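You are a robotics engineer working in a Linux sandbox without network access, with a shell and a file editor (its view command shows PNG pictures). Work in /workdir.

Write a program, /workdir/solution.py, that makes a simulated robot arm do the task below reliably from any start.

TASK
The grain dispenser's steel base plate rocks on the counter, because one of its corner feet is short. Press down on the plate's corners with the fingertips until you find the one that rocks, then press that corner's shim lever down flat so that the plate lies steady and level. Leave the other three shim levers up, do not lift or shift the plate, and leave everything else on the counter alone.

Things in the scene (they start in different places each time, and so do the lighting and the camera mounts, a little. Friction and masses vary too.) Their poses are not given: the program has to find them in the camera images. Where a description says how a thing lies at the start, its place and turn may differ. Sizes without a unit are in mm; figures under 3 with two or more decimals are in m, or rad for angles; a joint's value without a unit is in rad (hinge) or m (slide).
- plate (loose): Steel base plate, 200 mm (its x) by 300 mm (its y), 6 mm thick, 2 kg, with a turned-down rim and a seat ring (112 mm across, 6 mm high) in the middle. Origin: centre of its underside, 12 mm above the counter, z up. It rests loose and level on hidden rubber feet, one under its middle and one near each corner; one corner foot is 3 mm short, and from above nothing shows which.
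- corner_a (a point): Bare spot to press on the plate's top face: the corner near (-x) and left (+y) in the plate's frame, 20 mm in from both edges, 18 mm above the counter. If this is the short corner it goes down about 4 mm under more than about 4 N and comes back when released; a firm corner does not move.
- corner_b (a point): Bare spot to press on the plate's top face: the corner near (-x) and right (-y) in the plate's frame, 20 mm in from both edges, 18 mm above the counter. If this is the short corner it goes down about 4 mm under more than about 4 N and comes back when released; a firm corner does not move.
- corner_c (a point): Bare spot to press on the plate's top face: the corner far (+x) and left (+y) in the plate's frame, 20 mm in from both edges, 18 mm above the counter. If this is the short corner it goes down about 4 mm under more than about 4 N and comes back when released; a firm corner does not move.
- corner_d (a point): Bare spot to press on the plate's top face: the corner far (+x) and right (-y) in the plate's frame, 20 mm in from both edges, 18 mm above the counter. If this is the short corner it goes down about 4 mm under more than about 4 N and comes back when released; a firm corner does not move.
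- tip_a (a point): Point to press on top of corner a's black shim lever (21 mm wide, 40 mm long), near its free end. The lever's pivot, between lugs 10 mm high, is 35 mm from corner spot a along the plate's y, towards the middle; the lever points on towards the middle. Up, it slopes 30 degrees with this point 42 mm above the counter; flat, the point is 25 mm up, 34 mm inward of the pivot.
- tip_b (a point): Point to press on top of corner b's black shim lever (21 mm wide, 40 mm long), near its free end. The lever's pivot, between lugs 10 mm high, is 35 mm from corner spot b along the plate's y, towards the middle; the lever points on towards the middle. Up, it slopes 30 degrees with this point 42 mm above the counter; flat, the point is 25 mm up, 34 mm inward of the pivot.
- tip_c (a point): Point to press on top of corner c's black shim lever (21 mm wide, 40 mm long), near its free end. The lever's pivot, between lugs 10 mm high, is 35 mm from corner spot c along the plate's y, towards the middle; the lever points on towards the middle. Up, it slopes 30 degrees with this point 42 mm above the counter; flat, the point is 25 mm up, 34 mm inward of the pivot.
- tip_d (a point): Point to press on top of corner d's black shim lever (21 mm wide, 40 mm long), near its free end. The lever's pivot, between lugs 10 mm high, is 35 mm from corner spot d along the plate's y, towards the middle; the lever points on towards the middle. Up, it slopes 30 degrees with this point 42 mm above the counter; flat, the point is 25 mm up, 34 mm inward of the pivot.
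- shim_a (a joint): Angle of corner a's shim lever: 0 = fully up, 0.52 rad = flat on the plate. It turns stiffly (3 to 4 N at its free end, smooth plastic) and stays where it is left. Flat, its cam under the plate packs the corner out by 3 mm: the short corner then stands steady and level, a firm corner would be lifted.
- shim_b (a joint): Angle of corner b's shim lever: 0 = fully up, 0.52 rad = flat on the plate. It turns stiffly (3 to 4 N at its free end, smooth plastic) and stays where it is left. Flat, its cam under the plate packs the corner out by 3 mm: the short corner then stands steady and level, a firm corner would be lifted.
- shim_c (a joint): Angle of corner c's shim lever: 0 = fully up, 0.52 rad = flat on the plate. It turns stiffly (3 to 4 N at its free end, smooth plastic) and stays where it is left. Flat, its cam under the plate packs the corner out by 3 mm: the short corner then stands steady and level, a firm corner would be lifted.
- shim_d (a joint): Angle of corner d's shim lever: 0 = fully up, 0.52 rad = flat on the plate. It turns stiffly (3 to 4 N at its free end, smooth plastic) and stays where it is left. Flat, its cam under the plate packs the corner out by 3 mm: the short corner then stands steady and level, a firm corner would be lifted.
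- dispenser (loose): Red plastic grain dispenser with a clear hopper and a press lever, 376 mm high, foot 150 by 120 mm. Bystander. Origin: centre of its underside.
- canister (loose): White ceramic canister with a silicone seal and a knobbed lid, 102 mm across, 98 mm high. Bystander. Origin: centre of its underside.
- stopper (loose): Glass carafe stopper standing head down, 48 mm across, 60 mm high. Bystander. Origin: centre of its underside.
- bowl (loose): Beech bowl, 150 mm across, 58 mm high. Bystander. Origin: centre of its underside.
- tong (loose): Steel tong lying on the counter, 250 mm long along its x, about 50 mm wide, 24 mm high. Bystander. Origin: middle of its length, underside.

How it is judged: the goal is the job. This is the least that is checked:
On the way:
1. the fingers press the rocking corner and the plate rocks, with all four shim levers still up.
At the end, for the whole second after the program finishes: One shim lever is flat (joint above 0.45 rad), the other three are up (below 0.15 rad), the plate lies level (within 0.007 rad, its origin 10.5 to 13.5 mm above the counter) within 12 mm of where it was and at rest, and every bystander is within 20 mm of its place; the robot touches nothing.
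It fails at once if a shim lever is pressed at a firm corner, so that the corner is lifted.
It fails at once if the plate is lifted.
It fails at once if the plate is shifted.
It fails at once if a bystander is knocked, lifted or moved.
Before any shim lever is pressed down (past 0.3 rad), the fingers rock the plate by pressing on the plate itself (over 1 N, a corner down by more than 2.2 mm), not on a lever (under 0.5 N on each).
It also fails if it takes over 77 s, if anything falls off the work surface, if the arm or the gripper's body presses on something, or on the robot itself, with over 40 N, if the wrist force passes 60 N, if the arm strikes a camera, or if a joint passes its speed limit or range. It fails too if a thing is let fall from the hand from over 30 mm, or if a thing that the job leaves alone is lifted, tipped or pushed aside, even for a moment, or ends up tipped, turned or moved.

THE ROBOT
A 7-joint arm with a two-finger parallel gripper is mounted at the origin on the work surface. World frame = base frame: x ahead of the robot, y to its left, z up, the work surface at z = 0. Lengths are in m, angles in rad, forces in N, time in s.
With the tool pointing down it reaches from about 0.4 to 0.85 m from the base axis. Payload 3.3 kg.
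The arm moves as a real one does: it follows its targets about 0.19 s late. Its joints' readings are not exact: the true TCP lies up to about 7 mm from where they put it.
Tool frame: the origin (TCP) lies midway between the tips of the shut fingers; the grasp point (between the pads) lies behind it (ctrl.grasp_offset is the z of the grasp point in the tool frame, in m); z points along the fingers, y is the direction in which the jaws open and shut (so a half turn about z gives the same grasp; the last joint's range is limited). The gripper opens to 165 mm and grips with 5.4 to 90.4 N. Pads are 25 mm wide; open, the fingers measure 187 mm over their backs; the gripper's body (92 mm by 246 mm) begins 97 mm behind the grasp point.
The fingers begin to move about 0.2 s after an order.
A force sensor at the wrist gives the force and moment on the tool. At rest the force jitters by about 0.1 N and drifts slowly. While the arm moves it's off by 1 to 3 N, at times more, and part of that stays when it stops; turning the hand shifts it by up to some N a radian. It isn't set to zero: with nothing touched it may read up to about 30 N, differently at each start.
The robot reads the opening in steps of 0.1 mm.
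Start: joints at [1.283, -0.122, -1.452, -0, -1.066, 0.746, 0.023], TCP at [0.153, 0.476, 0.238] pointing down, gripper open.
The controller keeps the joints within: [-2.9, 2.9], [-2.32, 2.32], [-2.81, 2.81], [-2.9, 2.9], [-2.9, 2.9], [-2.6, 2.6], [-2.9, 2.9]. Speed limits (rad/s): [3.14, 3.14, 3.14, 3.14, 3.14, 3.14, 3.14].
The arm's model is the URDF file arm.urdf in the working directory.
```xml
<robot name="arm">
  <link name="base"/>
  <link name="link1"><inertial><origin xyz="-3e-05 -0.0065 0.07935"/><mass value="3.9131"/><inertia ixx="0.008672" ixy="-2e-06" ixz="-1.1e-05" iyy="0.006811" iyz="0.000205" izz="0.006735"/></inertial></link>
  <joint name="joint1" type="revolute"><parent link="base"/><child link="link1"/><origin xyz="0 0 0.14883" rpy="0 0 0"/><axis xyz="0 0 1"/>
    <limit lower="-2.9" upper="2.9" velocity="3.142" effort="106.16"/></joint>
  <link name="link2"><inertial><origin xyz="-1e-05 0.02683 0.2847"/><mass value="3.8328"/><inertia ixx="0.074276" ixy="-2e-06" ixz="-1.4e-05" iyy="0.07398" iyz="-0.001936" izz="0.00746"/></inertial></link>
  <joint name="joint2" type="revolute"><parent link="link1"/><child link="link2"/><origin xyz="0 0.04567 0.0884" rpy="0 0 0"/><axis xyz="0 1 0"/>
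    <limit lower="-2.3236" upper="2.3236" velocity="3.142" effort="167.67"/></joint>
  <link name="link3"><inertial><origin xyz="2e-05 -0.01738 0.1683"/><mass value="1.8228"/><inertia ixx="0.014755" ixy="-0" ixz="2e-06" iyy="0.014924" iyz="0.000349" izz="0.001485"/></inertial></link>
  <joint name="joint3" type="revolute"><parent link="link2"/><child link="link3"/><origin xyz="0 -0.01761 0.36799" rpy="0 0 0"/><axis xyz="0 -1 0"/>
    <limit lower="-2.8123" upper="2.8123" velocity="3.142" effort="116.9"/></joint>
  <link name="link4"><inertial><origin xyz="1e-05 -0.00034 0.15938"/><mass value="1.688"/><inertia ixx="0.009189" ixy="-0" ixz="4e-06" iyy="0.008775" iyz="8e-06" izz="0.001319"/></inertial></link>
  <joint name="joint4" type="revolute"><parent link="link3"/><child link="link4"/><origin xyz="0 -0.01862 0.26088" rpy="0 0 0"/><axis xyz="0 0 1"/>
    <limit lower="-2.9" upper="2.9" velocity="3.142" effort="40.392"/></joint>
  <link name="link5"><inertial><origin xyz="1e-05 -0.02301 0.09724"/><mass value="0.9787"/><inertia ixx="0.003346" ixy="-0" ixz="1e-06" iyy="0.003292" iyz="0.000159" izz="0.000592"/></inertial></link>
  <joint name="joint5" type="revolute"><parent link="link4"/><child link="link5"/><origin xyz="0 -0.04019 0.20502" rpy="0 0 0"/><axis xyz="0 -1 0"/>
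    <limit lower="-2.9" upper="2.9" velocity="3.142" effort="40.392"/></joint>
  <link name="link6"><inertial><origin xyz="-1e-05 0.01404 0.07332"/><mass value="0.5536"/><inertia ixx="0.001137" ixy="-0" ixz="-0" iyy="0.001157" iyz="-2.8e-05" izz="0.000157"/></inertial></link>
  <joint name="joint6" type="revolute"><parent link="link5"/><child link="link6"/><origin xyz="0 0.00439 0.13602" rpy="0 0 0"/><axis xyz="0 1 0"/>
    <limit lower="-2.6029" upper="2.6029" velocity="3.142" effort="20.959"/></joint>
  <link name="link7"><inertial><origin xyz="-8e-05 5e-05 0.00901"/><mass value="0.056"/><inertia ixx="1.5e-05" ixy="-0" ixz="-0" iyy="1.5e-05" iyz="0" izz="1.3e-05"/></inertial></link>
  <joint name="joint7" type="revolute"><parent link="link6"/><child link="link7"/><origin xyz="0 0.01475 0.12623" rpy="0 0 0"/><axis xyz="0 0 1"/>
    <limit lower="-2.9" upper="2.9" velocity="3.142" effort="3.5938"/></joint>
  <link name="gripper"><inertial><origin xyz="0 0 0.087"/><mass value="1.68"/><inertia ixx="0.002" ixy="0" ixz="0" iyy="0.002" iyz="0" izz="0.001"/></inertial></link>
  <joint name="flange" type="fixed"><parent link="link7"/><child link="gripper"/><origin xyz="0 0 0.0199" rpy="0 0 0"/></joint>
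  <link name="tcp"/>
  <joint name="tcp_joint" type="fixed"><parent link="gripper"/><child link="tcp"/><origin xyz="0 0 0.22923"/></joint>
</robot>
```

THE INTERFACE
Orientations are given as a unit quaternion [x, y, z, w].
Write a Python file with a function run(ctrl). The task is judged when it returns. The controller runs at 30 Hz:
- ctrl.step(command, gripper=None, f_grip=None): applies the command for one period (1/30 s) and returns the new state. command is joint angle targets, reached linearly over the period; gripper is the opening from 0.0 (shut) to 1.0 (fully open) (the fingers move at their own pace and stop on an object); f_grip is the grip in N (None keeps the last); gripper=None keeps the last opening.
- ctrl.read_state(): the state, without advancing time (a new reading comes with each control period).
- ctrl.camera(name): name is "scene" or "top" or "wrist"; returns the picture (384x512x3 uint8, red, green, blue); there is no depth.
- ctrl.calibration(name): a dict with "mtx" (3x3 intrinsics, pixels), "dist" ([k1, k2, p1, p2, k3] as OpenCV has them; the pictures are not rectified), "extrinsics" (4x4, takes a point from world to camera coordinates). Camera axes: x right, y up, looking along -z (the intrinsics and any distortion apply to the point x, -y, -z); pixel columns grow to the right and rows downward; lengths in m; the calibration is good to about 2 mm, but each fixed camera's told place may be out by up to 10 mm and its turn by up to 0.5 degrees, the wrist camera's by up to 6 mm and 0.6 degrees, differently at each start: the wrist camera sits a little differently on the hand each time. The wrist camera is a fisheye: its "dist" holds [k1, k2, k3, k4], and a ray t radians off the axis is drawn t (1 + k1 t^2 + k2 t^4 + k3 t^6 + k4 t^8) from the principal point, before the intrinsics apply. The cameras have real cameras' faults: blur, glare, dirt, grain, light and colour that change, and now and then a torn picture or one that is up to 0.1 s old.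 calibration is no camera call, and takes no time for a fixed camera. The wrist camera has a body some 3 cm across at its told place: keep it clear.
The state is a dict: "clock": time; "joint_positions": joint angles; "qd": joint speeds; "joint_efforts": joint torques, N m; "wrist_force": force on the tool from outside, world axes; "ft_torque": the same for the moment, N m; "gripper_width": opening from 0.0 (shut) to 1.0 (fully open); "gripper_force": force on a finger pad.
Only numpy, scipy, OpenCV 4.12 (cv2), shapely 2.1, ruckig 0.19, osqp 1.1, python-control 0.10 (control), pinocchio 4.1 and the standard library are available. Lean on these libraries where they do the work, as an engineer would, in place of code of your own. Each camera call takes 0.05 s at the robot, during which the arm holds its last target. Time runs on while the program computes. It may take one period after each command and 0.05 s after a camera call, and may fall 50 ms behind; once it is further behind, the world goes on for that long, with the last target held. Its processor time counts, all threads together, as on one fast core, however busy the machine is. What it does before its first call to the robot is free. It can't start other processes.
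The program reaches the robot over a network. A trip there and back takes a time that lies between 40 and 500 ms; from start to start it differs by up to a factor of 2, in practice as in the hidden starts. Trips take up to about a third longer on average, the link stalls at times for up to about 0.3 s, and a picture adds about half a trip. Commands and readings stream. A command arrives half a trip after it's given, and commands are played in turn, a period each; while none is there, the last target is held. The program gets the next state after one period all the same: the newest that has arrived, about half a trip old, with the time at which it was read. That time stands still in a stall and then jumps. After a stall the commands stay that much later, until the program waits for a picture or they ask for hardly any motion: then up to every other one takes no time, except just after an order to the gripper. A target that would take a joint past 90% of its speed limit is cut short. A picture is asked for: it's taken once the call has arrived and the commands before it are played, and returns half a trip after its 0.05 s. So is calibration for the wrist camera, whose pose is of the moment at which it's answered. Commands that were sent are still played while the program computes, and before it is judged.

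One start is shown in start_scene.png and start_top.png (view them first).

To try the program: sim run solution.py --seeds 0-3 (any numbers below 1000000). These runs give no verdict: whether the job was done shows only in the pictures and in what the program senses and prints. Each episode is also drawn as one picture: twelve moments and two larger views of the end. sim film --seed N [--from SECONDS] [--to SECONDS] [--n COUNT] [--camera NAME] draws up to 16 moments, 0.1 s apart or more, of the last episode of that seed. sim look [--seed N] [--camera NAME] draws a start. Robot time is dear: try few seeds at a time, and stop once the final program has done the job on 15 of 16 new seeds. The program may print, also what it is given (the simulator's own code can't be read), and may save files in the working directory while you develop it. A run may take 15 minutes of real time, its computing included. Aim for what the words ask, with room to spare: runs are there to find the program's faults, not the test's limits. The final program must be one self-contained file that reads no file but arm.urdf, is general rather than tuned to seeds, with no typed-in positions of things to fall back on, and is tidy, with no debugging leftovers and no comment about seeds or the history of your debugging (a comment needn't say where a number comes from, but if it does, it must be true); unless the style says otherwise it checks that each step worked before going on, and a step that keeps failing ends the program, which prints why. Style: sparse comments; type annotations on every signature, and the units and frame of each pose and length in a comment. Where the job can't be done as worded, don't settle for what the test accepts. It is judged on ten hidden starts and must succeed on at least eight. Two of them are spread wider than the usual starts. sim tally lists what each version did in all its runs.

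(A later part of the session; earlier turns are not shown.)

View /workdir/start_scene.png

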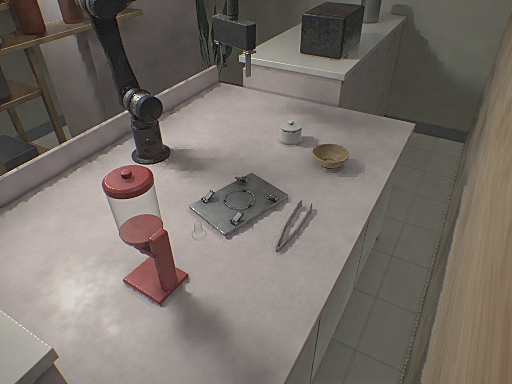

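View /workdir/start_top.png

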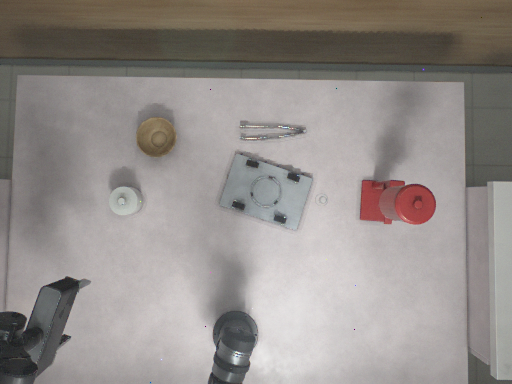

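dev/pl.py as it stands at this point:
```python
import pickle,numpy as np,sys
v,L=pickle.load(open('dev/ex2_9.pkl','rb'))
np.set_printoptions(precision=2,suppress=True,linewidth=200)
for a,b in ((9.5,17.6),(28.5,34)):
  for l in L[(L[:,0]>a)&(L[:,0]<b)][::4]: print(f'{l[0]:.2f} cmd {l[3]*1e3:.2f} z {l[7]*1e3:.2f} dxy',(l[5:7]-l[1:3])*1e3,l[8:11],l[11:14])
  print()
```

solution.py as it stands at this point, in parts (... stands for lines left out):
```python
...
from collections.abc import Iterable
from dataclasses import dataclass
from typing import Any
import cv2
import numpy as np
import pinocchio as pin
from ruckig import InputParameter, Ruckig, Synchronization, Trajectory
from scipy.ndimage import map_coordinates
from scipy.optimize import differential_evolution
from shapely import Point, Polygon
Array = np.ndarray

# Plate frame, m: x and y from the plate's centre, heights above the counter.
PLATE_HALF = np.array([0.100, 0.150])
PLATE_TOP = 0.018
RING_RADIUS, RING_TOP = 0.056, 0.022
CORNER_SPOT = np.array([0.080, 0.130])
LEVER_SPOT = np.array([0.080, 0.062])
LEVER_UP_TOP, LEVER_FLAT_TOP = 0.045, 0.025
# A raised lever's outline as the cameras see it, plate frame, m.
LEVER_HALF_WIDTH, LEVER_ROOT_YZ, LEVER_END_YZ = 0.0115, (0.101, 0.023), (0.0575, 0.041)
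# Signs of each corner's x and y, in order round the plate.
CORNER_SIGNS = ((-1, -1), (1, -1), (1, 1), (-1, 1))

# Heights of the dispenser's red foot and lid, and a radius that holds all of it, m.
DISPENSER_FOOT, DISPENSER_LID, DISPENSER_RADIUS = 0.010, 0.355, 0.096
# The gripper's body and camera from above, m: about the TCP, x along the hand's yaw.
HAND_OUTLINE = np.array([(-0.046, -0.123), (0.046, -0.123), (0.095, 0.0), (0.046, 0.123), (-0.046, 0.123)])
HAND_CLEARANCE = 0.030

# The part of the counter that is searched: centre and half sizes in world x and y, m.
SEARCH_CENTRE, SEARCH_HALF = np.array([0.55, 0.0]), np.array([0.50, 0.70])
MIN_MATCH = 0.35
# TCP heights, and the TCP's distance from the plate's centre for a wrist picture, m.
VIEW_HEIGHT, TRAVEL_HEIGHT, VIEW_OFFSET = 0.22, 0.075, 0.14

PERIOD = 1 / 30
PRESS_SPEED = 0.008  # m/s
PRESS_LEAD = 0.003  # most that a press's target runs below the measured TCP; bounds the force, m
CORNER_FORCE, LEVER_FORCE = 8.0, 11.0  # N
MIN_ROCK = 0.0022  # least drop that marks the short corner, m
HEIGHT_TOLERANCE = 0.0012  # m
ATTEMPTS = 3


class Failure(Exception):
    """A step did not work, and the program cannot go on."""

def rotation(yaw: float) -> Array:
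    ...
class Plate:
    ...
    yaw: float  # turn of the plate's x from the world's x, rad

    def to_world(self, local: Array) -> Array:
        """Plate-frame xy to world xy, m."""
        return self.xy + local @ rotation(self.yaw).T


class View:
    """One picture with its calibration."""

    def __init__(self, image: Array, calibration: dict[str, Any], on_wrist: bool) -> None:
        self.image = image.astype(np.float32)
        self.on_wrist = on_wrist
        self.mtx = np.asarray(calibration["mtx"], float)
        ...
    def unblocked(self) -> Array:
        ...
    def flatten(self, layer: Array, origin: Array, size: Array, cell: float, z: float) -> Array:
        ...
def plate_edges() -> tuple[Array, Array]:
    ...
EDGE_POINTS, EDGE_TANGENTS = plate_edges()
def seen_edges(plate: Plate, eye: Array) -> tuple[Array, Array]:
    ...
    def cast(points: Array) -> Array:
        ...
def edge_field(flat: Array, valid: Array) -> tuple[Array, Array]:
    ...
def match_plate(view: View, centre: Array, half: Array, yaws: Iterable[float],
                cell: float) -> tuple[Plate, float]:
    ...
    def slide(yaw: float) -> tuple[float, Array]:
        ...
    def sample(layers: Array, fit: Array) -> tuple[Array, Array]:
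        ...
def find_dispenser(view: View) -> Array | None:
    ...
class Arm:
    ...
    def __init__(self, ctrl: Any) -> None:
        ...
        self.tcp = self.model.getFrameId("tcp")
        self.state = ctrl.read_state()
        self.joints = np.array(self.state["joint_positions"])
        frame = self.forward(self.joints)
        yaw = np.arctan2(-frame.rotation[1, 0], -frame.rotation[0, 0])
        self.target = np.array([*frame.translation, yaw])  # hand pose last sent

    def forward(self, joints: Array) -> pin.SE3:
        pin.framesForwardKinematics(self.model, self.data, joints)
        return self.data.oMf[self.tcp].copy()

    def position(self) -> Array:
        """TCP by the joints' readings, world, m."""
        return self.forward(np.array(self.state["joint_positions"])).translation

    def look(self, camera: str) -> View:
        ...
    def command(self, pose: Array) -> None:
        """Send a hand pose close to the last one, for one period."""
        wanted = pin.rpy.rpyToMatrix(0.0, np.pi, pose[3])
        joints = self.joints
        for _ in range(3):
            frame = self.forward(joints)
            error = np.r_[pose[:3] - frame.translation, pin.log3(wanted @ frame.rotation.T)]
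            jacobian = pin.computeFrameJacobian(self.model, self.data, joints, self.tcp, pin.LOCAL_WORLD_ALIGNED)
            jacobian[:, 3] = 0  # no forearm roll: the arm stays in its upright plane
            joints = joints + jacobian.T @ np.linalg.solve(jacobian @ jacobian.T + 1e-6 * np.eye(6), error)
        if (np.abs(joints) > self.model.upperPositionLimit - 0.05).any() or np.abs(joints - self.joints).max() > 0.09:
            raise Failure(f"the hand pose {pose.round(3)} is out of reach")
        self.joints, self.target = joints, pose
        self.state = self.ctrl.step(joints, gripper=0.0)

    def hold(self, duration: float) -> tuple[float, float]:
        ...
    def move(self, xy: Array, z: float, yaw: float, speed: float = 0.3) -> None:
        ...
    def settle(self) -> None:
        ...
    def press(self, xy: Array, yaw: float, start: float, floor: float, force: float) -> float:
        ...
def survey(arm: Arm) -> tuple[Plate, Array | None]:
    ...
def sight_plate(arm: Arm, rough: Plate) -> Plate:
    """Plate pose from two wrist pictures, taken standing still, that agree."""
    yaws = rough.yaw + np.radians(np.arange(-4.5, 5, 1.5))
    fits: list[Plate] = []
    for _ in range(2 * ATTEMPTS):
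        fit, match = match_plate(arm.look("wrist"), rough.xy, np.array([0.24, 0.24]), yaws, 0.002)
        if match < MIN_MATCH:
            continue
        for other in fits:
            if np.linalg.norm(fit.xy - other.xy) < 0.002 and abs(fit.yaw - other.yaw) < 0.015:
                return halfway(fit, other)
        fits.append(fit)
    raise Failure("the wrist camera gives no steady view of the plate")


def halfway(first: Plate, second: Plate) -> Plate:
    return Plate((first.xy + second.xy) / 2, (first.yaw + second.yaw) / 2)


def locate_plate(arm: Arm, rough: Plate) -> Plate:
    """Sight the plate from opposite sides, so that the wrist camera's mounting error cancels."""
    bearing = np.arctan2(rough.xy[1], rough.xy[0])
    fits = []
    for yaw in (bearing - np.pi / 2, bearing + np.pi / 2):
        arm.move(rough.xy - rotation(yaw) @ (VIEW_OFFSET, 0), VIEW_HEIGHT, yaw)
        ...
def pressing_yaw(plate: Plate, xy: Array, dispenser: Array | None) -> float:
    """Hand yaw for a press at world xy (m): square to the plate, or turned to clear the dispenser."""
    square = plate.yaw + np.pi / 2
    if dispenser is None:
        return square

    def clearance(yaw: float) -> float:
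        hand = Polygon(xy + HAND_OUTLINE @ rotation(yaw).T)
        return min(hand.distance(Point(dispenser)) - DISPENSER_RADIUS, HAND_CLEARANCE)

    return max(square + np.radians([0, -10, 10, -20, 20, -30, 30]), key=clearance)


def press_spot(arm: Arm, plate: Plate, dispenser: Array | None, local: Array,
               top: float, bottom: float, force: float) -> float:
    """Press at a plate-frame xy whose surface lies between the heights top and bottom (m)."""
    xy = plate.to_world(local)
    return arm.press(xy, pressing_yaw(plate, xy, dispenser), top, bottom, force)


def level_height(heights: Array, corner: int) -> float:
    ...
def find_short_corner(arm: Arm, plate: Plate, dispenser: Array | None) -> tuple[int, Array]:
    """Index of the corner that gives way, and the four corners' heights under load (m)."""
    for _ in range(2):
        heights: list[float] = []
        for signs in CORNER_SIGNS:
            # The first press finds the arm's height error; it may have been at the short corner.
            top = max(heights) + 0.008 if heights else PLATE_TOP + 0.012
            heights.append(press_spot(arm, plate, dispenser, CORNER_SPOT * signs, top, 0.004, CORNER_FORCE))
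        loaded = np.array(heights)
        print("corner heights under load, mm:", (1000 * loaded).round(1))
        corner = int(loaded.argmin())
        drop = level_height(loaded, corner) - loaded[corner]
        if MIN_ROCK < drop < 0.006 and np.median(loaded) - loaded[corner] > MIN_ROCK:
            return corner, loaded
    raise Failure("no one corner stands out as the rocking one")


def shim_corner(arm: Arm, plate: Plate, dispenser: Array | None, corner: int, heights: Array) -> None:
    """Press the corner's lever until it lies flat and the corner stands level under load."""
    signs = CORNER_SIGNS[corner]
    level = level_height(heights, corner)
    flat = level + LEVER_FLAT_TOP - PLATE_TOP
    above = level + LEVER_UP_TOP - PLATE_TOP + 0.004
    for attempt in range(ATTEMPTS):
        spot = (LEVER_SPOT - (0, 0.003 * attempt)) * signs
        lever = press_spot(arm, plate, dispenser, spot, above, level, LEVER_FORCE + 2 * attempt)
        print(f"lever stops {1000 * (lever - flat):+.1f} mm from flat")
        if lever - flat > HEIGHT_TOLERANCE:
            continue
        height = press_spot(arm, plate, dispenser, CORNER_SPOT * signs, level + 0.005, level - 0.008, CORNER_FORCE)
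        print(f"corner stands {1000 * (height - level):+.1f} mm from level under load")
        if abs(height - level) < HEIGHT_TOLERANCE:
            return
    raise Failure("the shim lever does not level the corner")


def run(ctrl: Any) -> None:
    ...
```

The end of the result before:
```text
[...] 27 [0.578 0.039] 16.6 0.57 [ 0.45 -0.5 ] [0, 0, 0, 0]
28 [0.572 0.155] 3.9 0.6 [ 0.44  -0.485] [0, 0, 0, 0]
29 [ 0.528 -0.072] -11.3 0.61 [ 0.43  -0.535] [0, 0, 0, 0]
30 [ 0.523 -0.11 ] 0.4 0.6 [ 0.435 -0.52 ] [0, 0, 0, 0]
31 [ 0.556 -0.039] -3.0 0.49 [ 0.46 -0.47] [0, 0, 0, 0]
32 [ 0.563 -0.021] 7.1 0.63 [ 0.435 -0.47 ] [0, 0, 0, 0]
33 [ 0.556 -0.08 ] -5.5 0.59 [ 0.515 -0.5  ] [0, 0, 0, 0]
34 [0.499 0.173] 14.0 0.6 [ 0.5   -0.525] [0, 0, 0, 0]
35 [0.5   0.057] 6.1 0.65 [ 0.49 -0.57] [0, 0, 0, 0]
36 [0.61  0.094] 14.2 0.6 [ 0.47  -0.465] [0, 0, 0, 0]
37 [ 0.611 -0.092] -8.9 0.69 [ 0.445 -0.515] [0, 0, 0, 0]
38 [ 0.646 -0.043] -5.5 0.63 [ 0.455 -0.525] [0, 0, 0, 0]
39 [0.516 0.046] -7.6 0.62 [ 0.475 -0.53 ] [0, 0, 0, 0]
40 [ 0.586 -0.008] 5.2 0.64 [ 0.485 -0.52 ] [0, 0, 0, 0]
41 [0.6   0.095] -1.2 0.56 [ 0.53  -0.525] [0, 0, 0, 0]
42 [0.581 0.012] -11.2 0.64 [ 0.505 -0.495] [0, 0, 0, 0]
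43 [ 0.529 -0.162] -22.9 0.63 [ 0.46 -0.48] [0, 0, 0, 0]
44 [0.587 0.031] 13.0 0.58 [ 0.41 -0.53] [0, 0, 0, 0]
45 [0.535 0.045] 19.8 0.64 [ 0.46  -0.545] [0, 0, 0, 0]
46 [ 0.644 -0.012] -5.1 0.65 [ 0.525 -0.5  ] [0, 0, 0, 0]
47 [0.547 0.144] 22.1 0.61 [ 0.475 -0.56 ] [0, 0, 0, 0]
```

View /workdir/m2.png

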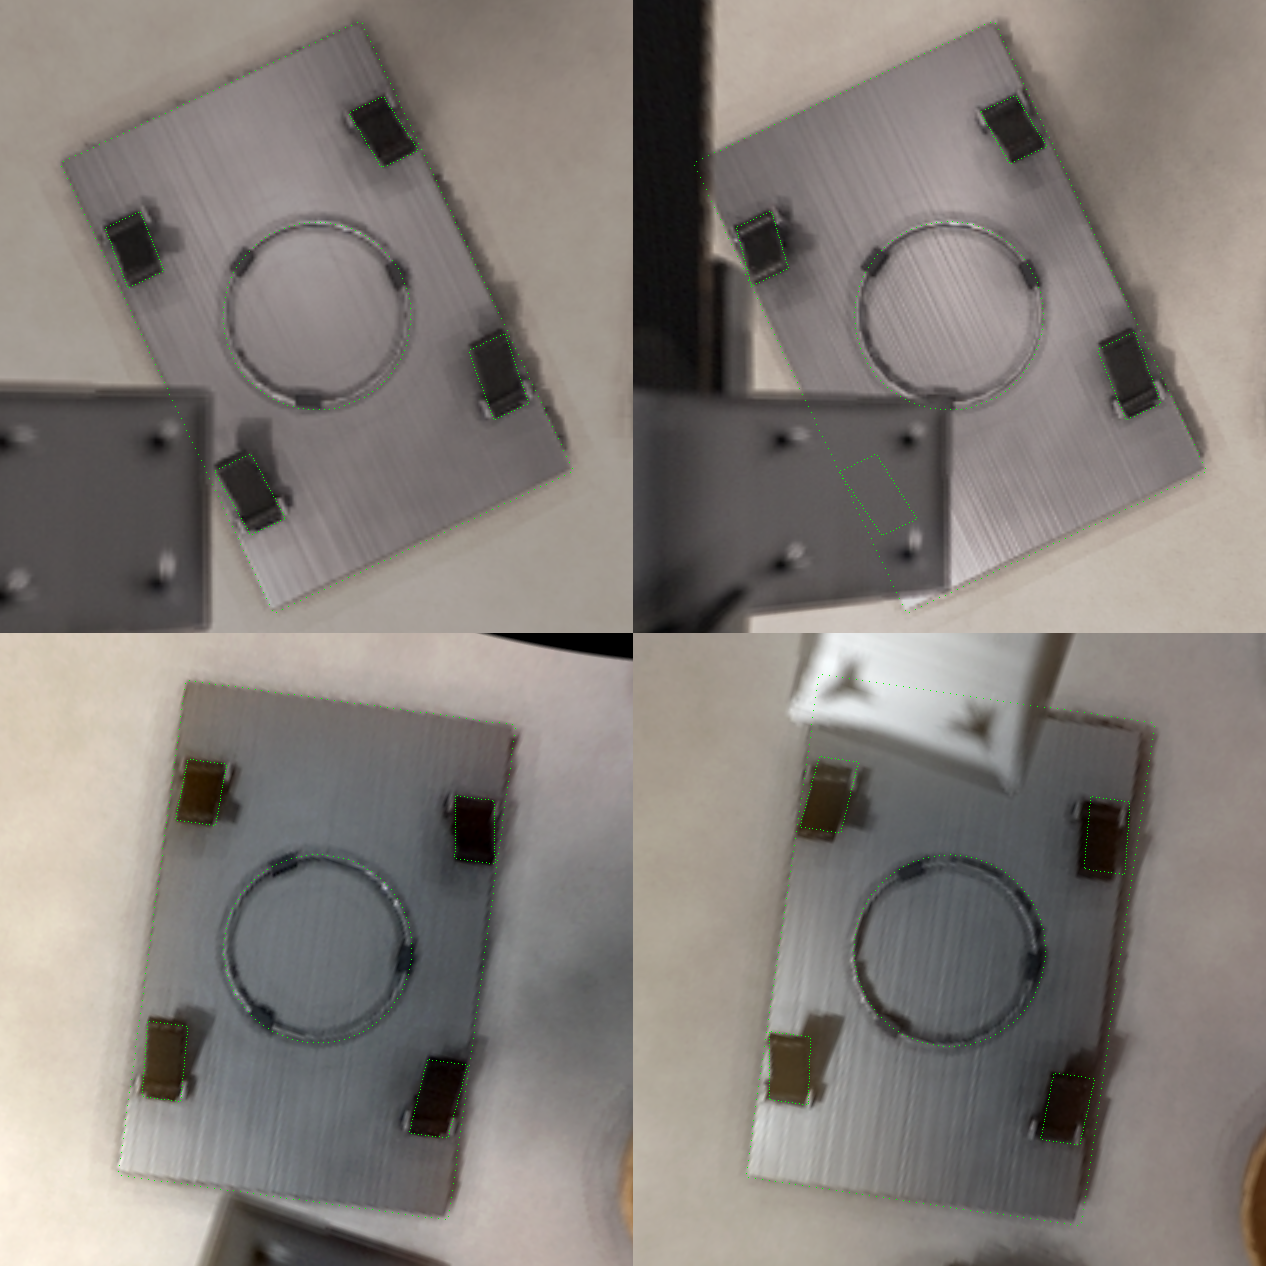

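```bash
cd /workdir; python3 - <<'E'
s=open('solution.py').read()
s=s.replace("""# TCP heights, and the TCP's distance from the plate's centre for a wrist picture, m.
VIEW_HEIGHT, TRAVEL_HEIGHT, VIEW_OFFSET = 0.22, 0.075, 0.14""","""# TCP heights, m: the gripper's body clears the dispenser; the fingers clear the levers.
VIEW_HEIGHT, TRAVEL_HEIGHT = 0.28, 0.075
VIEW_OFFSET = 0.13  # from the plate's centre to the TCP for a wrist picture, m""")
open('solution.py','w').write(s)
E
cat > dev/logtail.py <<'E'

import pickle,os
_LOG=[];_FITS=[]
_cmd=Arm.command
def _c(self,pose):
    _cmd(self,pose); s=self.state; _LOG.append(np.r_[s['clock'],pose,self.position(),s['wrist_force'],s['ft_torque'],self.joints])
Arm.command=_c
_de=differential_evolution
def differential_evolution(*a,**k):
    global _X; r=_de(*a,**k); _X=r.x; return r
_mp=match_plate
def match_plate(view,*a):
    r=_mp(view,*a); _FITS.append((view.__dict__,_X,r[1],a)); print('fit',_X.round(4),round(r[1],2)); return r
_run=run
def run(ctrl):
    _LOG.clear(); _FITS.clear(); _run(ctrl)
    os.makedirs('dev/logs',exist_ok=True); n=f'dev/logs/{len(os.listdir("dev/logs")):03d}_{_FITS[0][1][0]:.4f}.pkl'; print(n)
    pickle.dump((_FITS,np.array(_LOG)),open(n,'wb'))
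E
cat solution.py dev/logtail.py > dev/logged.py; sim run dev/logged.py --seeds 43; sim run dev/logged.py --seeds 11
```

```text
seed 43: ran (42.78 s, 0.93 s of it while the program computed)
  peaks (forces smoothed over 0.04 s; joint_speed as a share of its limit): {'wrist_N': 17.68, 'joint_speed': 0.59}
  printed:
    fit [ 0.5174 -0.1544 -0.3672  1.029 ] 0.65
    fit [ 0.5135 -0.1661 -0.3744  0.9972] 0.67
    fit [ 0.5132 -0.1666 -0.3742  0.9988] 0.67
    fit [ 0.518  -0.1532 -0.3713  0.9954] 0.65
    fit [ 0.5181 -0.1531 -0.3687  0.9951] 0.65
    plate at [ 0.5157 -0.1597] m, turned -0.372 rad
    corner heights under load, mm: [11.3 14.3 14.4 14.7]
    rocking corner, signs of its x and y: (-1, -1)
    lever stops +1.1 mm from flat
    corner stands -0.6 mm from level under load
    done: the plate is steady
    dev/logs/000_0.5174.pkl
seed 43 drawn, picture: /workdir/pics/film_3_43.png
1 run
seed 11: ran (43.57 s, 0.83 s of it while the program computed)
  peaks (forces smoothed over 0.04 s; joint_speed as a share of its limit): {'wrist_N': 16.61, 'joint_speed': 0.59}
  printed:
    fit [ 0.5529 -0.0468 -0.453   1.0363] 0.5
    fit [ 0.5566 -0.0441 -0.4658  0.9853] 0.68
    fit [ 0.5565 -0.0444 -0.4643  0.9856] 0.68
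    fit [ 0.5641 -0.0527 -0.4593  0.9931] 0.65
    fit [ 0.5641 -0.053  -0.463   0.9935] 0.64
    plate at [ 0.5603 -0.0485] m, turned -0.463 rad
    corner heights under load, mm: [14.7 11.  14.2 14.6]
    rocking corner, signs of its x and y: (1, -1)
    lever stops +1.1 mm from flat
    corner stands -0.5 mm from level under load
    done: the plate is steady
    dev/logs/001_0.5529.pkl
seed 11 drawn, picture: /workdir/pics/film_4_11.png
1 run
```

View /workdir/pics/film_3_43.png

```bash
cd /workdir; cat > dev/pl.py <<'E'
import pickle,numpy as np,sys
v,L=pickle.load(open(sys.argv[1],'rb'))
np.set_printoptions(precision=2,suppress=True,linewidth=200)
a,b=map(float,sys.argv[2:4])
for l in L[(L[:,0]>a)&(L[:,0]<b)&(L[:,7]<.052)][::4]: print(f'{l[0]:.2f} cmd {l[3]*1e3:.2f} z {l[7]*1e3:.2f} dxy',(l[5:7]-l[1:3])*1e3,l[8:11],l[11:14])
E
python3 dev/pl.py dev/logs/000* 29 43; sim film --seed 43 --from 32 --to 38 --n 8 --camera wrist
```

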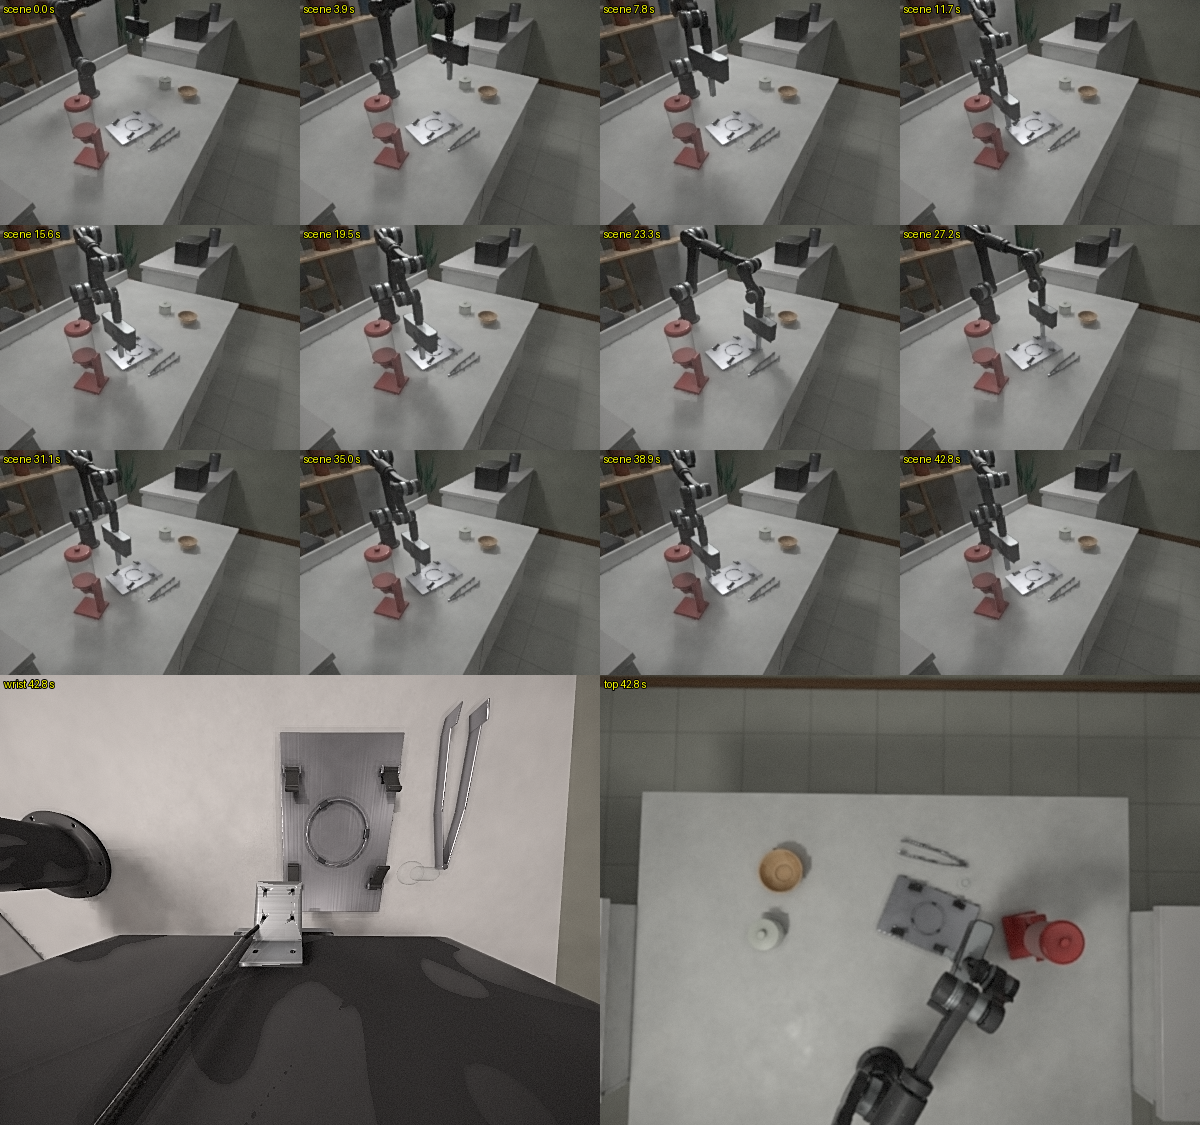

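```text
29.02 cmd 12.05 z 14.72 dxy [0.02 0.02] [-1.03  4.42 14.66] [-0.13  1.2  -0.02]
29.16 cmd 18.14 z 14.72 dxy [0.02 0.02] [-0.94  4.27 14.65] [-0.12  1.23 -0.03]
29.29 cmd 31.00 z 14.73 dxy [0.01 0.02] [-0.65  4.27 14.32] [-0.13  1.11 -0.02]
29.43 cmd 44.33 z 16.60 dxy [-0.29  0.06] [ 3.64  3.74 -2.53] [-0.16  0.12 -0.03]
29.56 cmd 57.66 z 27.96 dxy [-1.88  0.05] [ 2.13  3.94 -2.02] [-0.17  0.19 -0.03]
29.69 cmd 70.13 z 42.32 dxy [-0.48  0.05] [ 3.11  4.   -1.08] [-0.16  0.12 -0.02]
31.76 cmd 45.67 z 49.15 dxy [-0.42  0.5 ] [ 3.27  3.83 -2.27] [-0.16  0.14 -0.03]
31.89 cmd 45.67 z 46.59 dxy [-0.11  0.25] [ 2.93  4.11 -1.81] [-0.17  0.13 -0.02]
32.02 cmd 45.67 z 46.02 dxy [0.09 0.08] [ 2.96  3.6  -2.  ] [-0.16  0.14 -0.03]
32.16 cmd 45.14 z 45.85 dxy [0.11 0.03] [ 3.14  3.89 -2.04] [-0.16  0.14 -0.03]
32.29 cmd 44.07 z 45.72 dxy [0.09 0.01] [ 3.14  3.83 -1.66] [-0.15  0.13 -0.03]
32.42 cmd 43.01 z 45.08 dxy [0.07 0.01] [ 3.16  3.74 -1.8 ] [-0.16  0.14 -0.02]
32.56 cmd 41.94 z 44.09 dxy [0.02 0.04] [ 3.21  3.45 -1.57] [-0.16  0.13 -0.03]
32.69 cmd 40.87 z 43.04 dxy [0.01 0.04] [ 3.05  4.17 -1.73] [-0.17  0.13 -0.02]
32.83 cmd 39.81 z 42.20 dxy [-0.03  0.02] [2.45 3.79 0.89] [-0.22  0.29 -0.02]
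32.96 cmd 38.74 z 41.28 dxy [-0.11  0.1 ] [2.27 4.86 1.22] [-0.01  0.31 -0.02]
33.09 cmd 37.67 z 40.09 dxy [0.03 0.58] [2.19 4.93 1.3 ] [ 0.02  0.34 -0.02]
33.23 cmd 36.61 z 38.88 dxy [0.56 1.5 ] [2.87 5.31 1.68] [ 0.22  0.24 -0.02]
33.36 cmd 35.54 z 37.73 dxy [0.24 1.21] [2.33 5.65 1.36] [ 0.3   0.26 -0.01]
33.49 cmd 34.47 z 36.74 dxy [0.28 0.75] [2.8  5.97 1.87] [ 0.4   0.21 -0.  ]
33.62 cmd 33.41 z 35.82 dxy [0.55 0.4 ] [2.89 6.67 2.57] [ 0.5   0.11 -0.01]
33.76 cmd 32.34 z 34.81 dxy [0.77 0.15] [3.6  6.38 2.57] [ 0.51 -0.   -0.02]
33.89 cmd 31.27 z 33.69 dxy [0.87 0.02] [4.01 6.74 2.24] [ 0.42 -0.09 -0.01]
34.02 cmd 30.21 z 32.52 dxy [ 0.89 -0.07] [3.78 5.9  1.8 ] [ 0.38 -0.12 -0.02]
34.16 cmd 29.14 z 31.32 dxy [ 0.93 -0.12] [3.73 5.93 1.57] [ 0.34 -0.1  -0.01]
34.29 cmd 28.07 z 30.18 dxy [ 0.96 -0.14] [3.8  6.11 1.61] [ 0.31 -0.09 -0.02]
34.42 cmd 27.01 z 29.18 dxy [ 0.88 -0.16] [4.39 5.7  1.54] [ 0.25 -0.17 -0.03]
34.56 cmd 25.94 z 28.18 dxy [ 0.66 -0.27] [4.61 4.93 1.58] [ 0.21 -0.22 -0.03]
34.69 cmd 24.87 z 27.14 dxy [ 0.47 -0.28] [4.74 4.87 1.51] [ 0.17 -0.23 -0.04]
34.83 cmd 23.81 z 26.06 dxy [ 0.33 -0.24] [4.73 4.73 1.74] [ 0.14 -0.26 -0.03]
34.96 cmd 22.74 z 24.99 dxy [ 0.21 -0.19] [4.8  5.24 1.71] [ 0.17 -0.29 -0.03]
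35.09 cmd 21.67 z 23.94 dxy [ 0.16 -0.16] [4.96 5.07 1.74] [ 0.16 -0.27 -0.04]
35.23 cmd 20.61 z 23.27 dxy [ 0.21 -0.17] [4.29 5.77 5.76] [ 0.32 -0.17 -0.02]
35.36 cmd 20.05 z 22.99 dxy [ 0.25 -0.19] [4.02 6.35 9.41] [ 0.4  -0.11 -0.02]
35.49 cmd 20.05 z 22.79 dxy [ 0.24 -0.18] [ 3.94  6.31 11.79] [ 0.45 -0.12 -0.02]
35.62 cmd 20.05 z 22.72 dxy [ 0.25 -0.18] [ 3.73  6.37 12.85] [ 0.46 -0.12 -0.02]
35.76 cmd 20.05 z 22.69 dxy [ 0.25 -0.18] [ 3.59  6.43 13.  ] [ 0.48 -0.09 -0.01]
35.89 cmd 22.02 z 22.68 dxy [ 0.26 -0.18] [ 3.51  6.34 13.25] [ 0.49 -0.08 -0.02]
36.02 cmd 32.58 z 22.68 dxy [ 0.26 -0.18] [ 3.45  6.4  13.42] [ 0.49 -0.08 -0.02]
36.16 cmd 45.91 z 23.13 dxy [ 0.26 -0.19] [3.98 5.86 4.36] [ 0.35 -0.09 -0.03]
36.29 cmd 59.24 z 29.08 dxy [-5.04  0.95] [ 1.78  4.3  -2.83] [-0.09  0.35 -0.03]
36.42 cmd 71.23 z 42.69 dxy [-2.93 -0.67] [ 2.62  3.45 -1.8 ] [-0.18  0.13 -0.03]
38.06 cmd 21.78 z 46.74 dxy [0.25 0.08] [ 3.13  4.44 -1.73] [-0.15  0.13 -0.03]
38.19 cmd 19.67 z 33.47 dxy [-0.56  0.5 ] [ 3.56  4.23 -2.74] [-0.17  0.13 -0.02]
38.33 cmd 19.67 z 24.16 dxy [-0.56  0.41] [ 3.61  4.   -2.27] [-0.17  0.13 -0.03]
38.46 cmd 19.67 z 20.87 dxy [-0.26  0.19] [ 3.19  4.38 -2.1 ] [-0.17  0.13 -0.02]
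38.59 cmd 19.67 z 20.15 dxy [ 0.06 -0.02] [ 3.17  3.98 -1.65] [-0.17  0.13 -0.03]
38.73 cmd 19.41 z 19.94 dxy [ 0.11 -0.06] [ 3.15  4.07 -1.67] [-0.16  0.13 -0.02]
38.86 cmd 18.34 z 19.82 dxy [ 0.08 -0.04] [ 3.08  3.88 -1.68] [-0.17  0.13 -0.01]
38.99 cmd 17.27 z 19.31 dxy [ 0.08 -0.04] [ 3.07  4.11 -1.41] [-0.17  0.13 -0.03]
39.12 cmd 16.21 z 18.36 dxy [ 0.02 -0.  ] [ 2.93  4.11 -1.66] [-0.16  0.13 -0.02]
39.26 cmd 15.14 z 17.31 dxy [-0.01  0.01] [ 2.74  4.14 -1.74] [-0.17  0.13 -0.02]
39.39 cmd 14.07 z 16.25 dxy [-0.    0.01] [ 2.89  4.21 -1.61] [-0.18  0.12 -0.02]
39.52 cmd 13.01 z 15.19 dxy [-0.    0.01] [ 3.18  3.88 -1.5 ] [-0.17  0.14 -0.03]
39.66 cmd 11.94 z 14.56 dxy [-0.01  0.  ] [2.23 4.24 2.78] [-0.03  0.35 -0.03]
39.79 cmd 11.41 z 14.29 dxy [-0.01 -0.01] [0.95 4.99 7.78] [ 0.13  0.59 -0.02]
39.92 cmd 11.41 z 14.11 dxy [-0.01 -0.01] [ 0.15  5.59 12.  ] [ 0.26  0.78 -0.02]
40.06 cmd 11.41 z 14.04 dxy [-0.01 -0.02] [ 0.02  5.74 13.11] [ 0.31  0.85 -0.02]
40.19 cmd 11.44 z 14.03 dxy [-0.01 -0.02] [-0.01  5.79 13.43] [ 0.33  0.87 -0.02]
40.33 cmd 15.24 z 14.02 dxy [-0.01 -0.02] [-0.08  5.85 13.54] [ 0.33  0.89 -0.02]
40.46 cmd 27.27 z 14.02 dxy [-0.01 -0.02] [-0.33  5.74 13.47] [ 0.33  0.9  -0.02]
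40.59 cmd 40.60 z 15.14 dxy [0.01 0.01] [ 3.47  3.74 -2.7 ] [-0.17  0.13 -0.02]
40.73 cmd 53.94 z 24.23 dxy [-0.9   0.55] [ 3.6   4.09 -2.57] [-0.16  0.15 -0.03]
40.86 cmd 67.05 z 38.25 dxy [-0.95  0.58] [ 3.49  4.4  -1.86] [-0.17  0.12 -0.02]
picture: /workdir/pics/part_0_43.png
```

View /workdir/pics/part_0_43.png

```bash
cd /workdir; python3 dev/pl.py dev/logs/001* 32 38
```

View /workdir/pics/film_4_11.png

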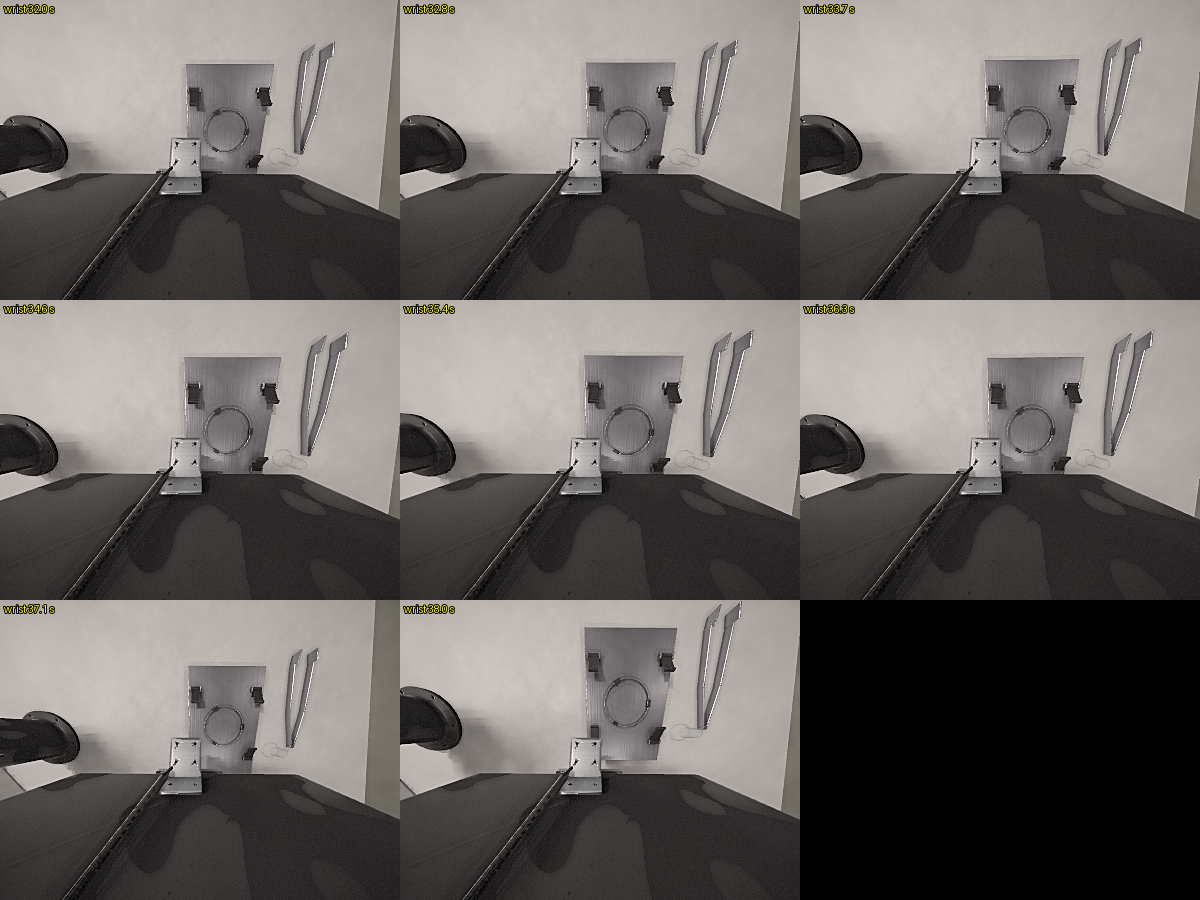

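```text
32.11 cmd 45.37 z 50.55 dxy [0.54 0.31] [-4.91  3.15 -3.62] [ 0.03 -0.01 -0.05]
32.24 cmd 45.37 z 46.64 dxy [-1.23  0.5 ] [-5.85  2.76 -3.53] [ 0.04  0.04 -0.05]
32.38 cmd 45.37 z 45.88 dxy [-0.35  0.19] [-4.67  2.82 -3.51] [ 0.03 -0.02 -0.05]
32.51 cmd 45.37 z 45.68 dxy [-0.11  0.08] [-5.01  2.9  -3.44] [ 0.03 -0.02 -0.05]
32.64 cmd 44.57 z 45.57 dxy [-0.04  0.05] [-4.94  2.78 -3.36] [ 0.03 -0.01 -0.07]
32.77 cmd 43.50 z 45.37 dxy [0.03 0.03] [-4.95  2.8  -3.35] [ 0.03 -0.02 -0.06]
32.91 cmd 42.44 z 44.55 dxy [-0.    0.03] [-4.9   3.07 -3.59] [ 0.03 -0.01 -0.06]
33.04 cmd 41.37 z 43.52 dxy [-0.03  0.04] [-5.13  3.22 -3.48] [ 0.02 -0.01 -0.06]
33.17 cmd 40.30 z 42.74 dxy [ 0.04 -0.02] [-5.46  2.81 -1.13] [-0.05  0.1  -0.06]
33.31 cmd 39.24 z 41.95 dxy [ 0.18 -0.05] [-5.4   3.1  -0.69] [ 0.06  0.11 -0.06]
33.44 cmd 38.17 z 40.83 dxy [0.4  0.05] [-5.09  3.24 -0.59] [ 0.12  0.05 -0.06]
33.58 cmd 37.10 z 39.64 dxy [0.7  0.86] [-4.88  2.8  -0.36] [ 0.09 -0.02 -0.06]
33.71 cmd 36.04 z 38.40 dxy [1.03 1.87] [-4.59  4.13 -0.52] [ 0.33 -0.09 -0.07]
33.84 cmd 34.97 z 37.21 dxy [1.15 1.38] [-4.45  4.82 -0.41] [ 0.48 -0.12 -0.08]
33.98 cmd 33.90 z 36.36 dxy [1.17 1.04] [-4.27  5.49  0.85] [ 0.67 -0.15 -0.08]
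34.11 cmd 32.84 z 35.43 dxy [1.13 0.69] [-4.18  5.36  1.47] [ 0.77 -0.18 -0.08]
34.24 cmd 31.77 z 34.35 dxy [1.07 0.45] [-4.17  5.55  1.34] [ 0.68 -0.23 -0.07]
34.38 cmd 30.70 z 33.02 dxy [0.77 0.22] [-3.76  4.85  0.84] [ 0.57 -0.31 -0.07]
34.51 cmd 29.64 z 31.74 dxy [0.43 0.11] [-3.67  4.61  0.13] [ 0.49 -0.34 -0.07]
34.64 cmd 28.57 z 30.60 dxy [ 0.09 -0.03] [-3.83  4.7  -0.32] [ 0.46 -0.31 -0.07]
34.77 cmd 27.50 z 29.53 dxy [-0.11 -0.1 ] [-3.7   4.87 -0.53] [ 0.46 -0.28 -0.07]
34.91 cmd 26.44 z 28.49 dxy [-0.22 -0.15] [-4.02  4.55 -0.12] [ 0.49 -0.26 -0.07]
35.04 cmd 25.37 z 27.46 dxy [-0.24 -0.13] [-3.79  5.34 -0.07] [ 0.5  -0.23 -0.06]
35.17 cmd 24.30 z 26.42 dxy [-0.24 -0.13] [-4.26  5.13 -0.41] [ 0.53 -0.22 -0.05]
35.31 cmd 23.24 z 25.38 dxy [-0.23 -0.13] [-4.14  4.65  0.05] [ 0.52 -0.19 -0.06]
35.44 cmd 22.17 z 24.33 dxy [-0.21 -0.12] [-4.42  5.18 -0.25] [ 0.56 -0.17 -0.06]
35.58 cmd 21.10 z 23.29 dxy [-0.18 -0.12] [-4.43  5.52 -0.17] [ 0.61 -0.16 -0.06]
35.71 cmd 20.04 z 22.90 dxy [-0.16 -0.11] [-4.59  5.8   3.47] [ 0.69 -0.16 -0.05]
35.84 cmd 19.75 z 22.69 dxy [-0.16 -0.11] [-4.56  5.55  5.94] [ 0.73 -0.17 -0.06]
35.98 cmd 19.59 z 22.52 dxy [-0.11 -0.11] [-5.05  5.93  8.04] [ 0.79 -0.02 -0.04]
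36.11 cmd 19.59 z 22.45 dxy [-0.09 -0.12] [-5.45  5.87  8.99] [ 0.81  0.05 -0.04]
36.24 cmd 19.59 z 22.42 dxy [-0.08 -0.12] [-5.41  5.95  9.36] [ 0.82  0.07 -0.04]
36.38 cmd 19.62 z 22.41 dxy [-0.08 -0.13] [-5.6   6.04  9.72] [ 0.83  0.09 -0.05]
36.51 cmd 23.42 z 22.40 dxy [-0.07 -0.12] [-5.8   6.18  9.55] [ 0.84  0.1  -0.05]
36.64 cmd 35.45 z 22.40 dxy [-0.07 -0.12] [-5.52  6.21  9.79] [ 0.84  0.11 -0.05]
36.77 cmd 48.78 z 23.13 dxy [-0.18 -0.14] [-4.34  4.57 -1.51] [ 0.46 -0.12 -0.05]
36.91 cmd 62.12 z 30.42 dxy [-4.97 -0.57] [-6.75  2.62 -4.68] [ 0.06  0.15 -0.05]
37.04 cmd 72.86 z 45.16 dxy [-2.29 -2.1 ] [-4.98  3.13 -4.63] [ 0.02 -0.03 -0.06]
```

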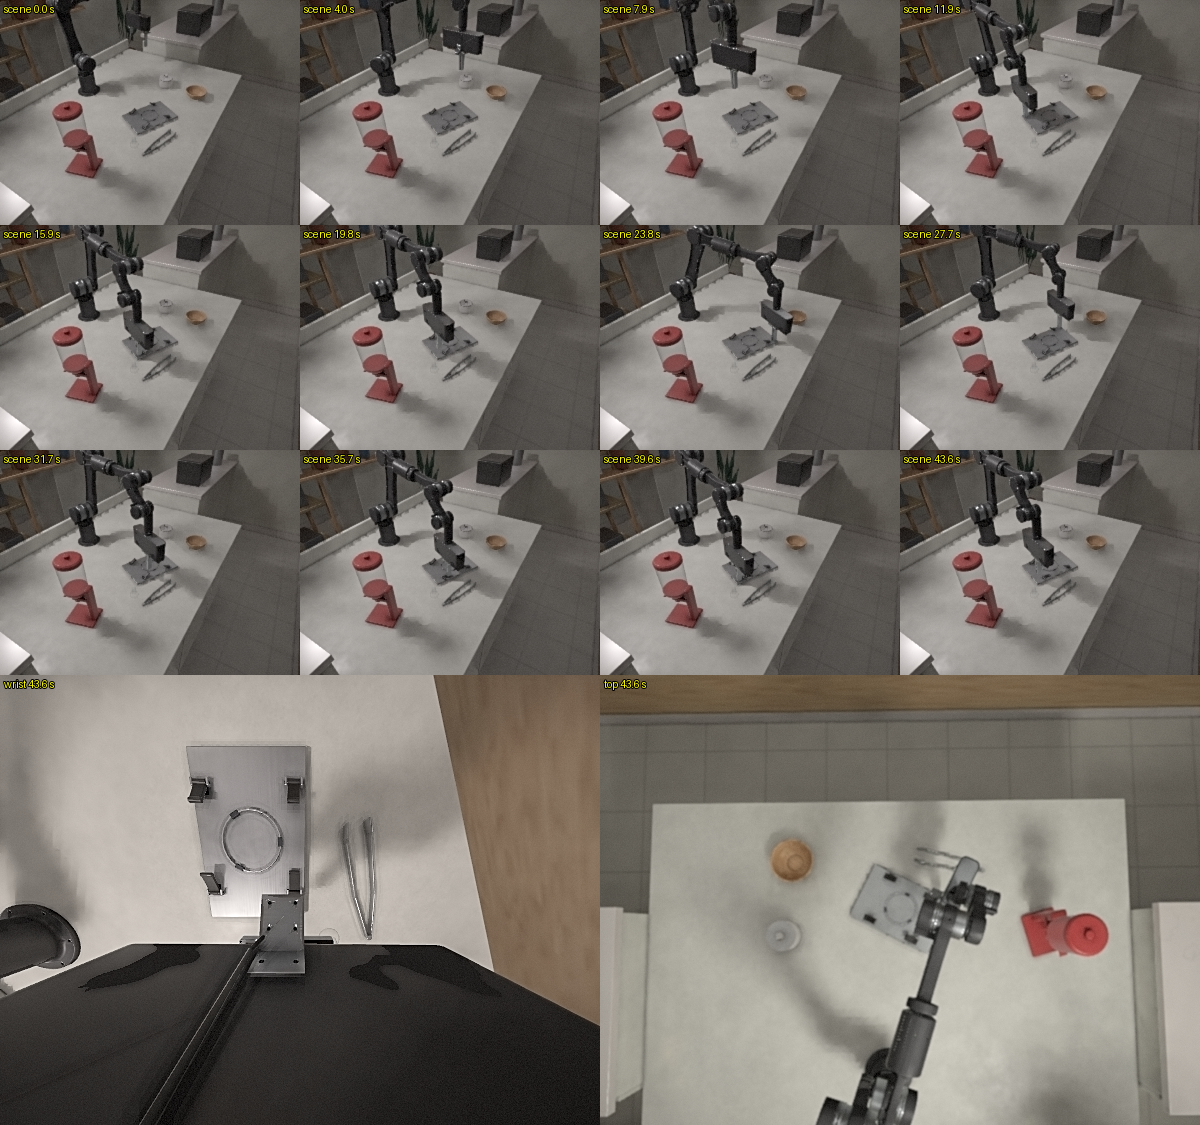

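```bash
cd /workdir; python3 - <<'E'
s=open('solution.py').read()
def rep(a,b):
    global s
    assert s.count(a)==1,a; s=s.replace(a,b)
rep("LEVER_UP_TOP, LEVER_FLAT_TOP = 0.045, 0.025","LEVER_UP_TOP, LEVER_FLAT_TOP = 0.047, 0.026  # at the free end, where the fingertips bear")
rep("np.array([0.24, 0.24])","np.array([0.26, 0.26])")
rep("LEVER_FORCE + 2 * attempt","LEVER_FORCE")
rep("    square = plate.yaw + np.pi / 2\n","""    quarter = np.pi / 2
    across = np.arctan2(plate.xy[1], plate.xy[0]) + quarter
    square = plate.yaw + quarter * round((across - plate.yaw) / quarter)
""")
rep("HEIGHT_TOLERANCE = 0.0012  # m","HEIGHT_TOLERANCE = 0.0013  # m")
rep("MIN_ROCK = 0.0022  # least drop that marks the short corner, m","MIN_ROCK, MAX_ROCK = 0.0022, 0.006  # range of the short corner's drop under load, m")
rep("MIN_ROCK < drop < 0.006","MIN_ROCK < drop < MAX_ROCK")
rep('''    """Press at a plate-frame xy whose surface lies between the heights top and bottom (m)."""''','''    """Press at a plate-frame xy between the TCP heights top and bottom; returns the height reached (m)."""''')
rep('''def halfway(first: Plate, second: Plate) -> Plate:
    return Plate((first.xy + second.xy) / 2, (first.yaw + second.yaw) / 2)


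''','')
rep('''class View:''','''def halfway(first: Plate, second: Plate) -> Plate:
    return Plate((first.xy + second.xy) / 2, (first.yaw + second.yaw) / 2)


class View:''')
rep('''    def forward(self, joints: Array) -> pin.SE3:
''','''    def forward(self, joints: Array) -> pin.SE3:
        """Tool frame in the world, m."""
''')
rep('''        if (np.abs(joints) > self.model.upperPositionLimit - 0.05).any() or np.abs(joints - self.joints).max() > 0.09:
''','''        in_range = (np.abs(joints) < self.model.upperPositionLimit - 0.05).all()
        in_speed = (np.abs(joints - self.joints) < 0.88 * self.model.velocityLimit * PERIOD).all()
        if not (in_range and in_speed):
''')
open('solution.py','w').write(s)
E
cat > dev/reach.py <<'E'
# offline: kinematics-only check of range and speed over a wide spread of plate poses
import sys; sys.path.insert(0,'.')
import solution as S, numpy as np, itertools
class C:
    def __init__(s): s.q=np.array([1.283,-.122,-1.452,0,-1.066,.746,.023]); s.v=0; s.m=np.zeros(7)
    def read_state(s): return dict(joint_positions=s.q,qd=np.zeros(7))
    def step(s,q,gripper): s.v=max(s.v,abs(q-s.q).max()*30); s.m=np.maximum(s.m,abs(q)); s.q=q; return s.read_state()
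S.sight_plate=lambda a,r:r
V=0;M=np.zeros(7)
for x,y,dy in itertools.product((.42,.56,.70),(-.25,0,.25),(-.75,0,.75,1.4)):
    c=C(); a=S.Arm(c); p=S.Plate(np.array([x,y]),np.arctan2(y,x)+dy)
    try:
        S.locate_plate(a,p)
        for g in S.CORNER_SIGNS:
            xy=p.to_world(S.CORNER_SPOT*g); yaw=S.pressing_yaw(p,xy,np.array([.46,-.55]))
            a.move(xy,.075,yaw); a.move(xy,.01,yaw,.1); a.settle(); a.move(xy,.075,yaw,.1)
    except S.Failure as e: print(x,y,dy,e,c.q.round(2))
    V=max(V,c.v); M=np.maximum(M,c.m)
print(V,M)
E
python3 dev/reach.py; sim run solution.py --seeds 100-103
```

```text
1.915333218547042 [1.2829758  0.99367406 2.28706506 0.         1.27022676 1.14582498
 2.7546331 ]
seed 100: ran (42.98 s, 0.89 s of it while the program computed)
  peaks (forces smoothed over 0.04 s; joint_speed as a share of its limit): {'wrist_N': 16.7, 'joint_speed': 0.58}
  printed:
    plate at [ 0.5858 -0.0631] m, turned -0.194 rad
    corner heights under load, mm: [11.2 14.2 14.2 14.6]
    rocking corner, signs of its x and y: (-1, -1)
    lever stops +0.1 mm from flat
    corner stands -0.6 mm from level under load
    done: the plate is steady
seed 101: ran (44.04 s, 0.88 s of it while the program computed)
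  peaks (forces smoothed over 0.04 s; joint_speed as a share of its limit): {'wrist_N': 15.11, 'joint_speed': 0.58}
  printed:
    plate at [0.6104 0.0072] m, turned -0.051 rad
    corner heights under load, mm: [14.5 10.8 14.2 14.6]
    rocking corner, signs of its x and y: (1, -1)
    lever stops +0.1 mm from flat
    corner stands -0.4 mm from level under load
    done: the plate is steady
seed 102: ran (43.64 s, 0.85 s of it while the program computed)
  peaks (forces smoothed over 0.04 s; joint_speed as a share of its limit): {'wrist_N': 17.81, 'joint_speed': 0.58}
  printed:
    plate at [ 0.5705 -0.0557] m, turned -0.381 rad
    corner heights under load, mm: [11.3 14.3 14.2 14.6]
    rocking corner, signs of its x and y: (-1, -1)
    lever stops +0.0 mm from flat
    corner stands -0.6 mm from level under load
    done: the plate is steady
seed 103: ran (43.13 s, 0.84 s of it while the program computed)
  peaks (forces smoothed over 0.04 s; joint_speed as a share of its limit): {'wrist_N': 18.14, 'joint_speed': 0.59}
  printed:
    plate at [ 0.5483 -0.167 ] m, turned 0.184 rad
    corner heights under load, mm: [14.5 14.2 14.3 11.3]
    rocking corner, signs of its x and y: (-1, 1)
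    lever stops +0.0 mm from flat
    corner stands -0.6 mm from level under load
    done: the plate is steady
seed 100 drawn, picture: /workdir/pics/film_8_100.png
seed 101 drawn, picture: /workdir/pics/film_8_101.png
seed 102 drawn, picture: /workdir/pics/film_8_102.png
seed 103 drawn, picture: /workdir/pics/film_8_103.png
4 run
```

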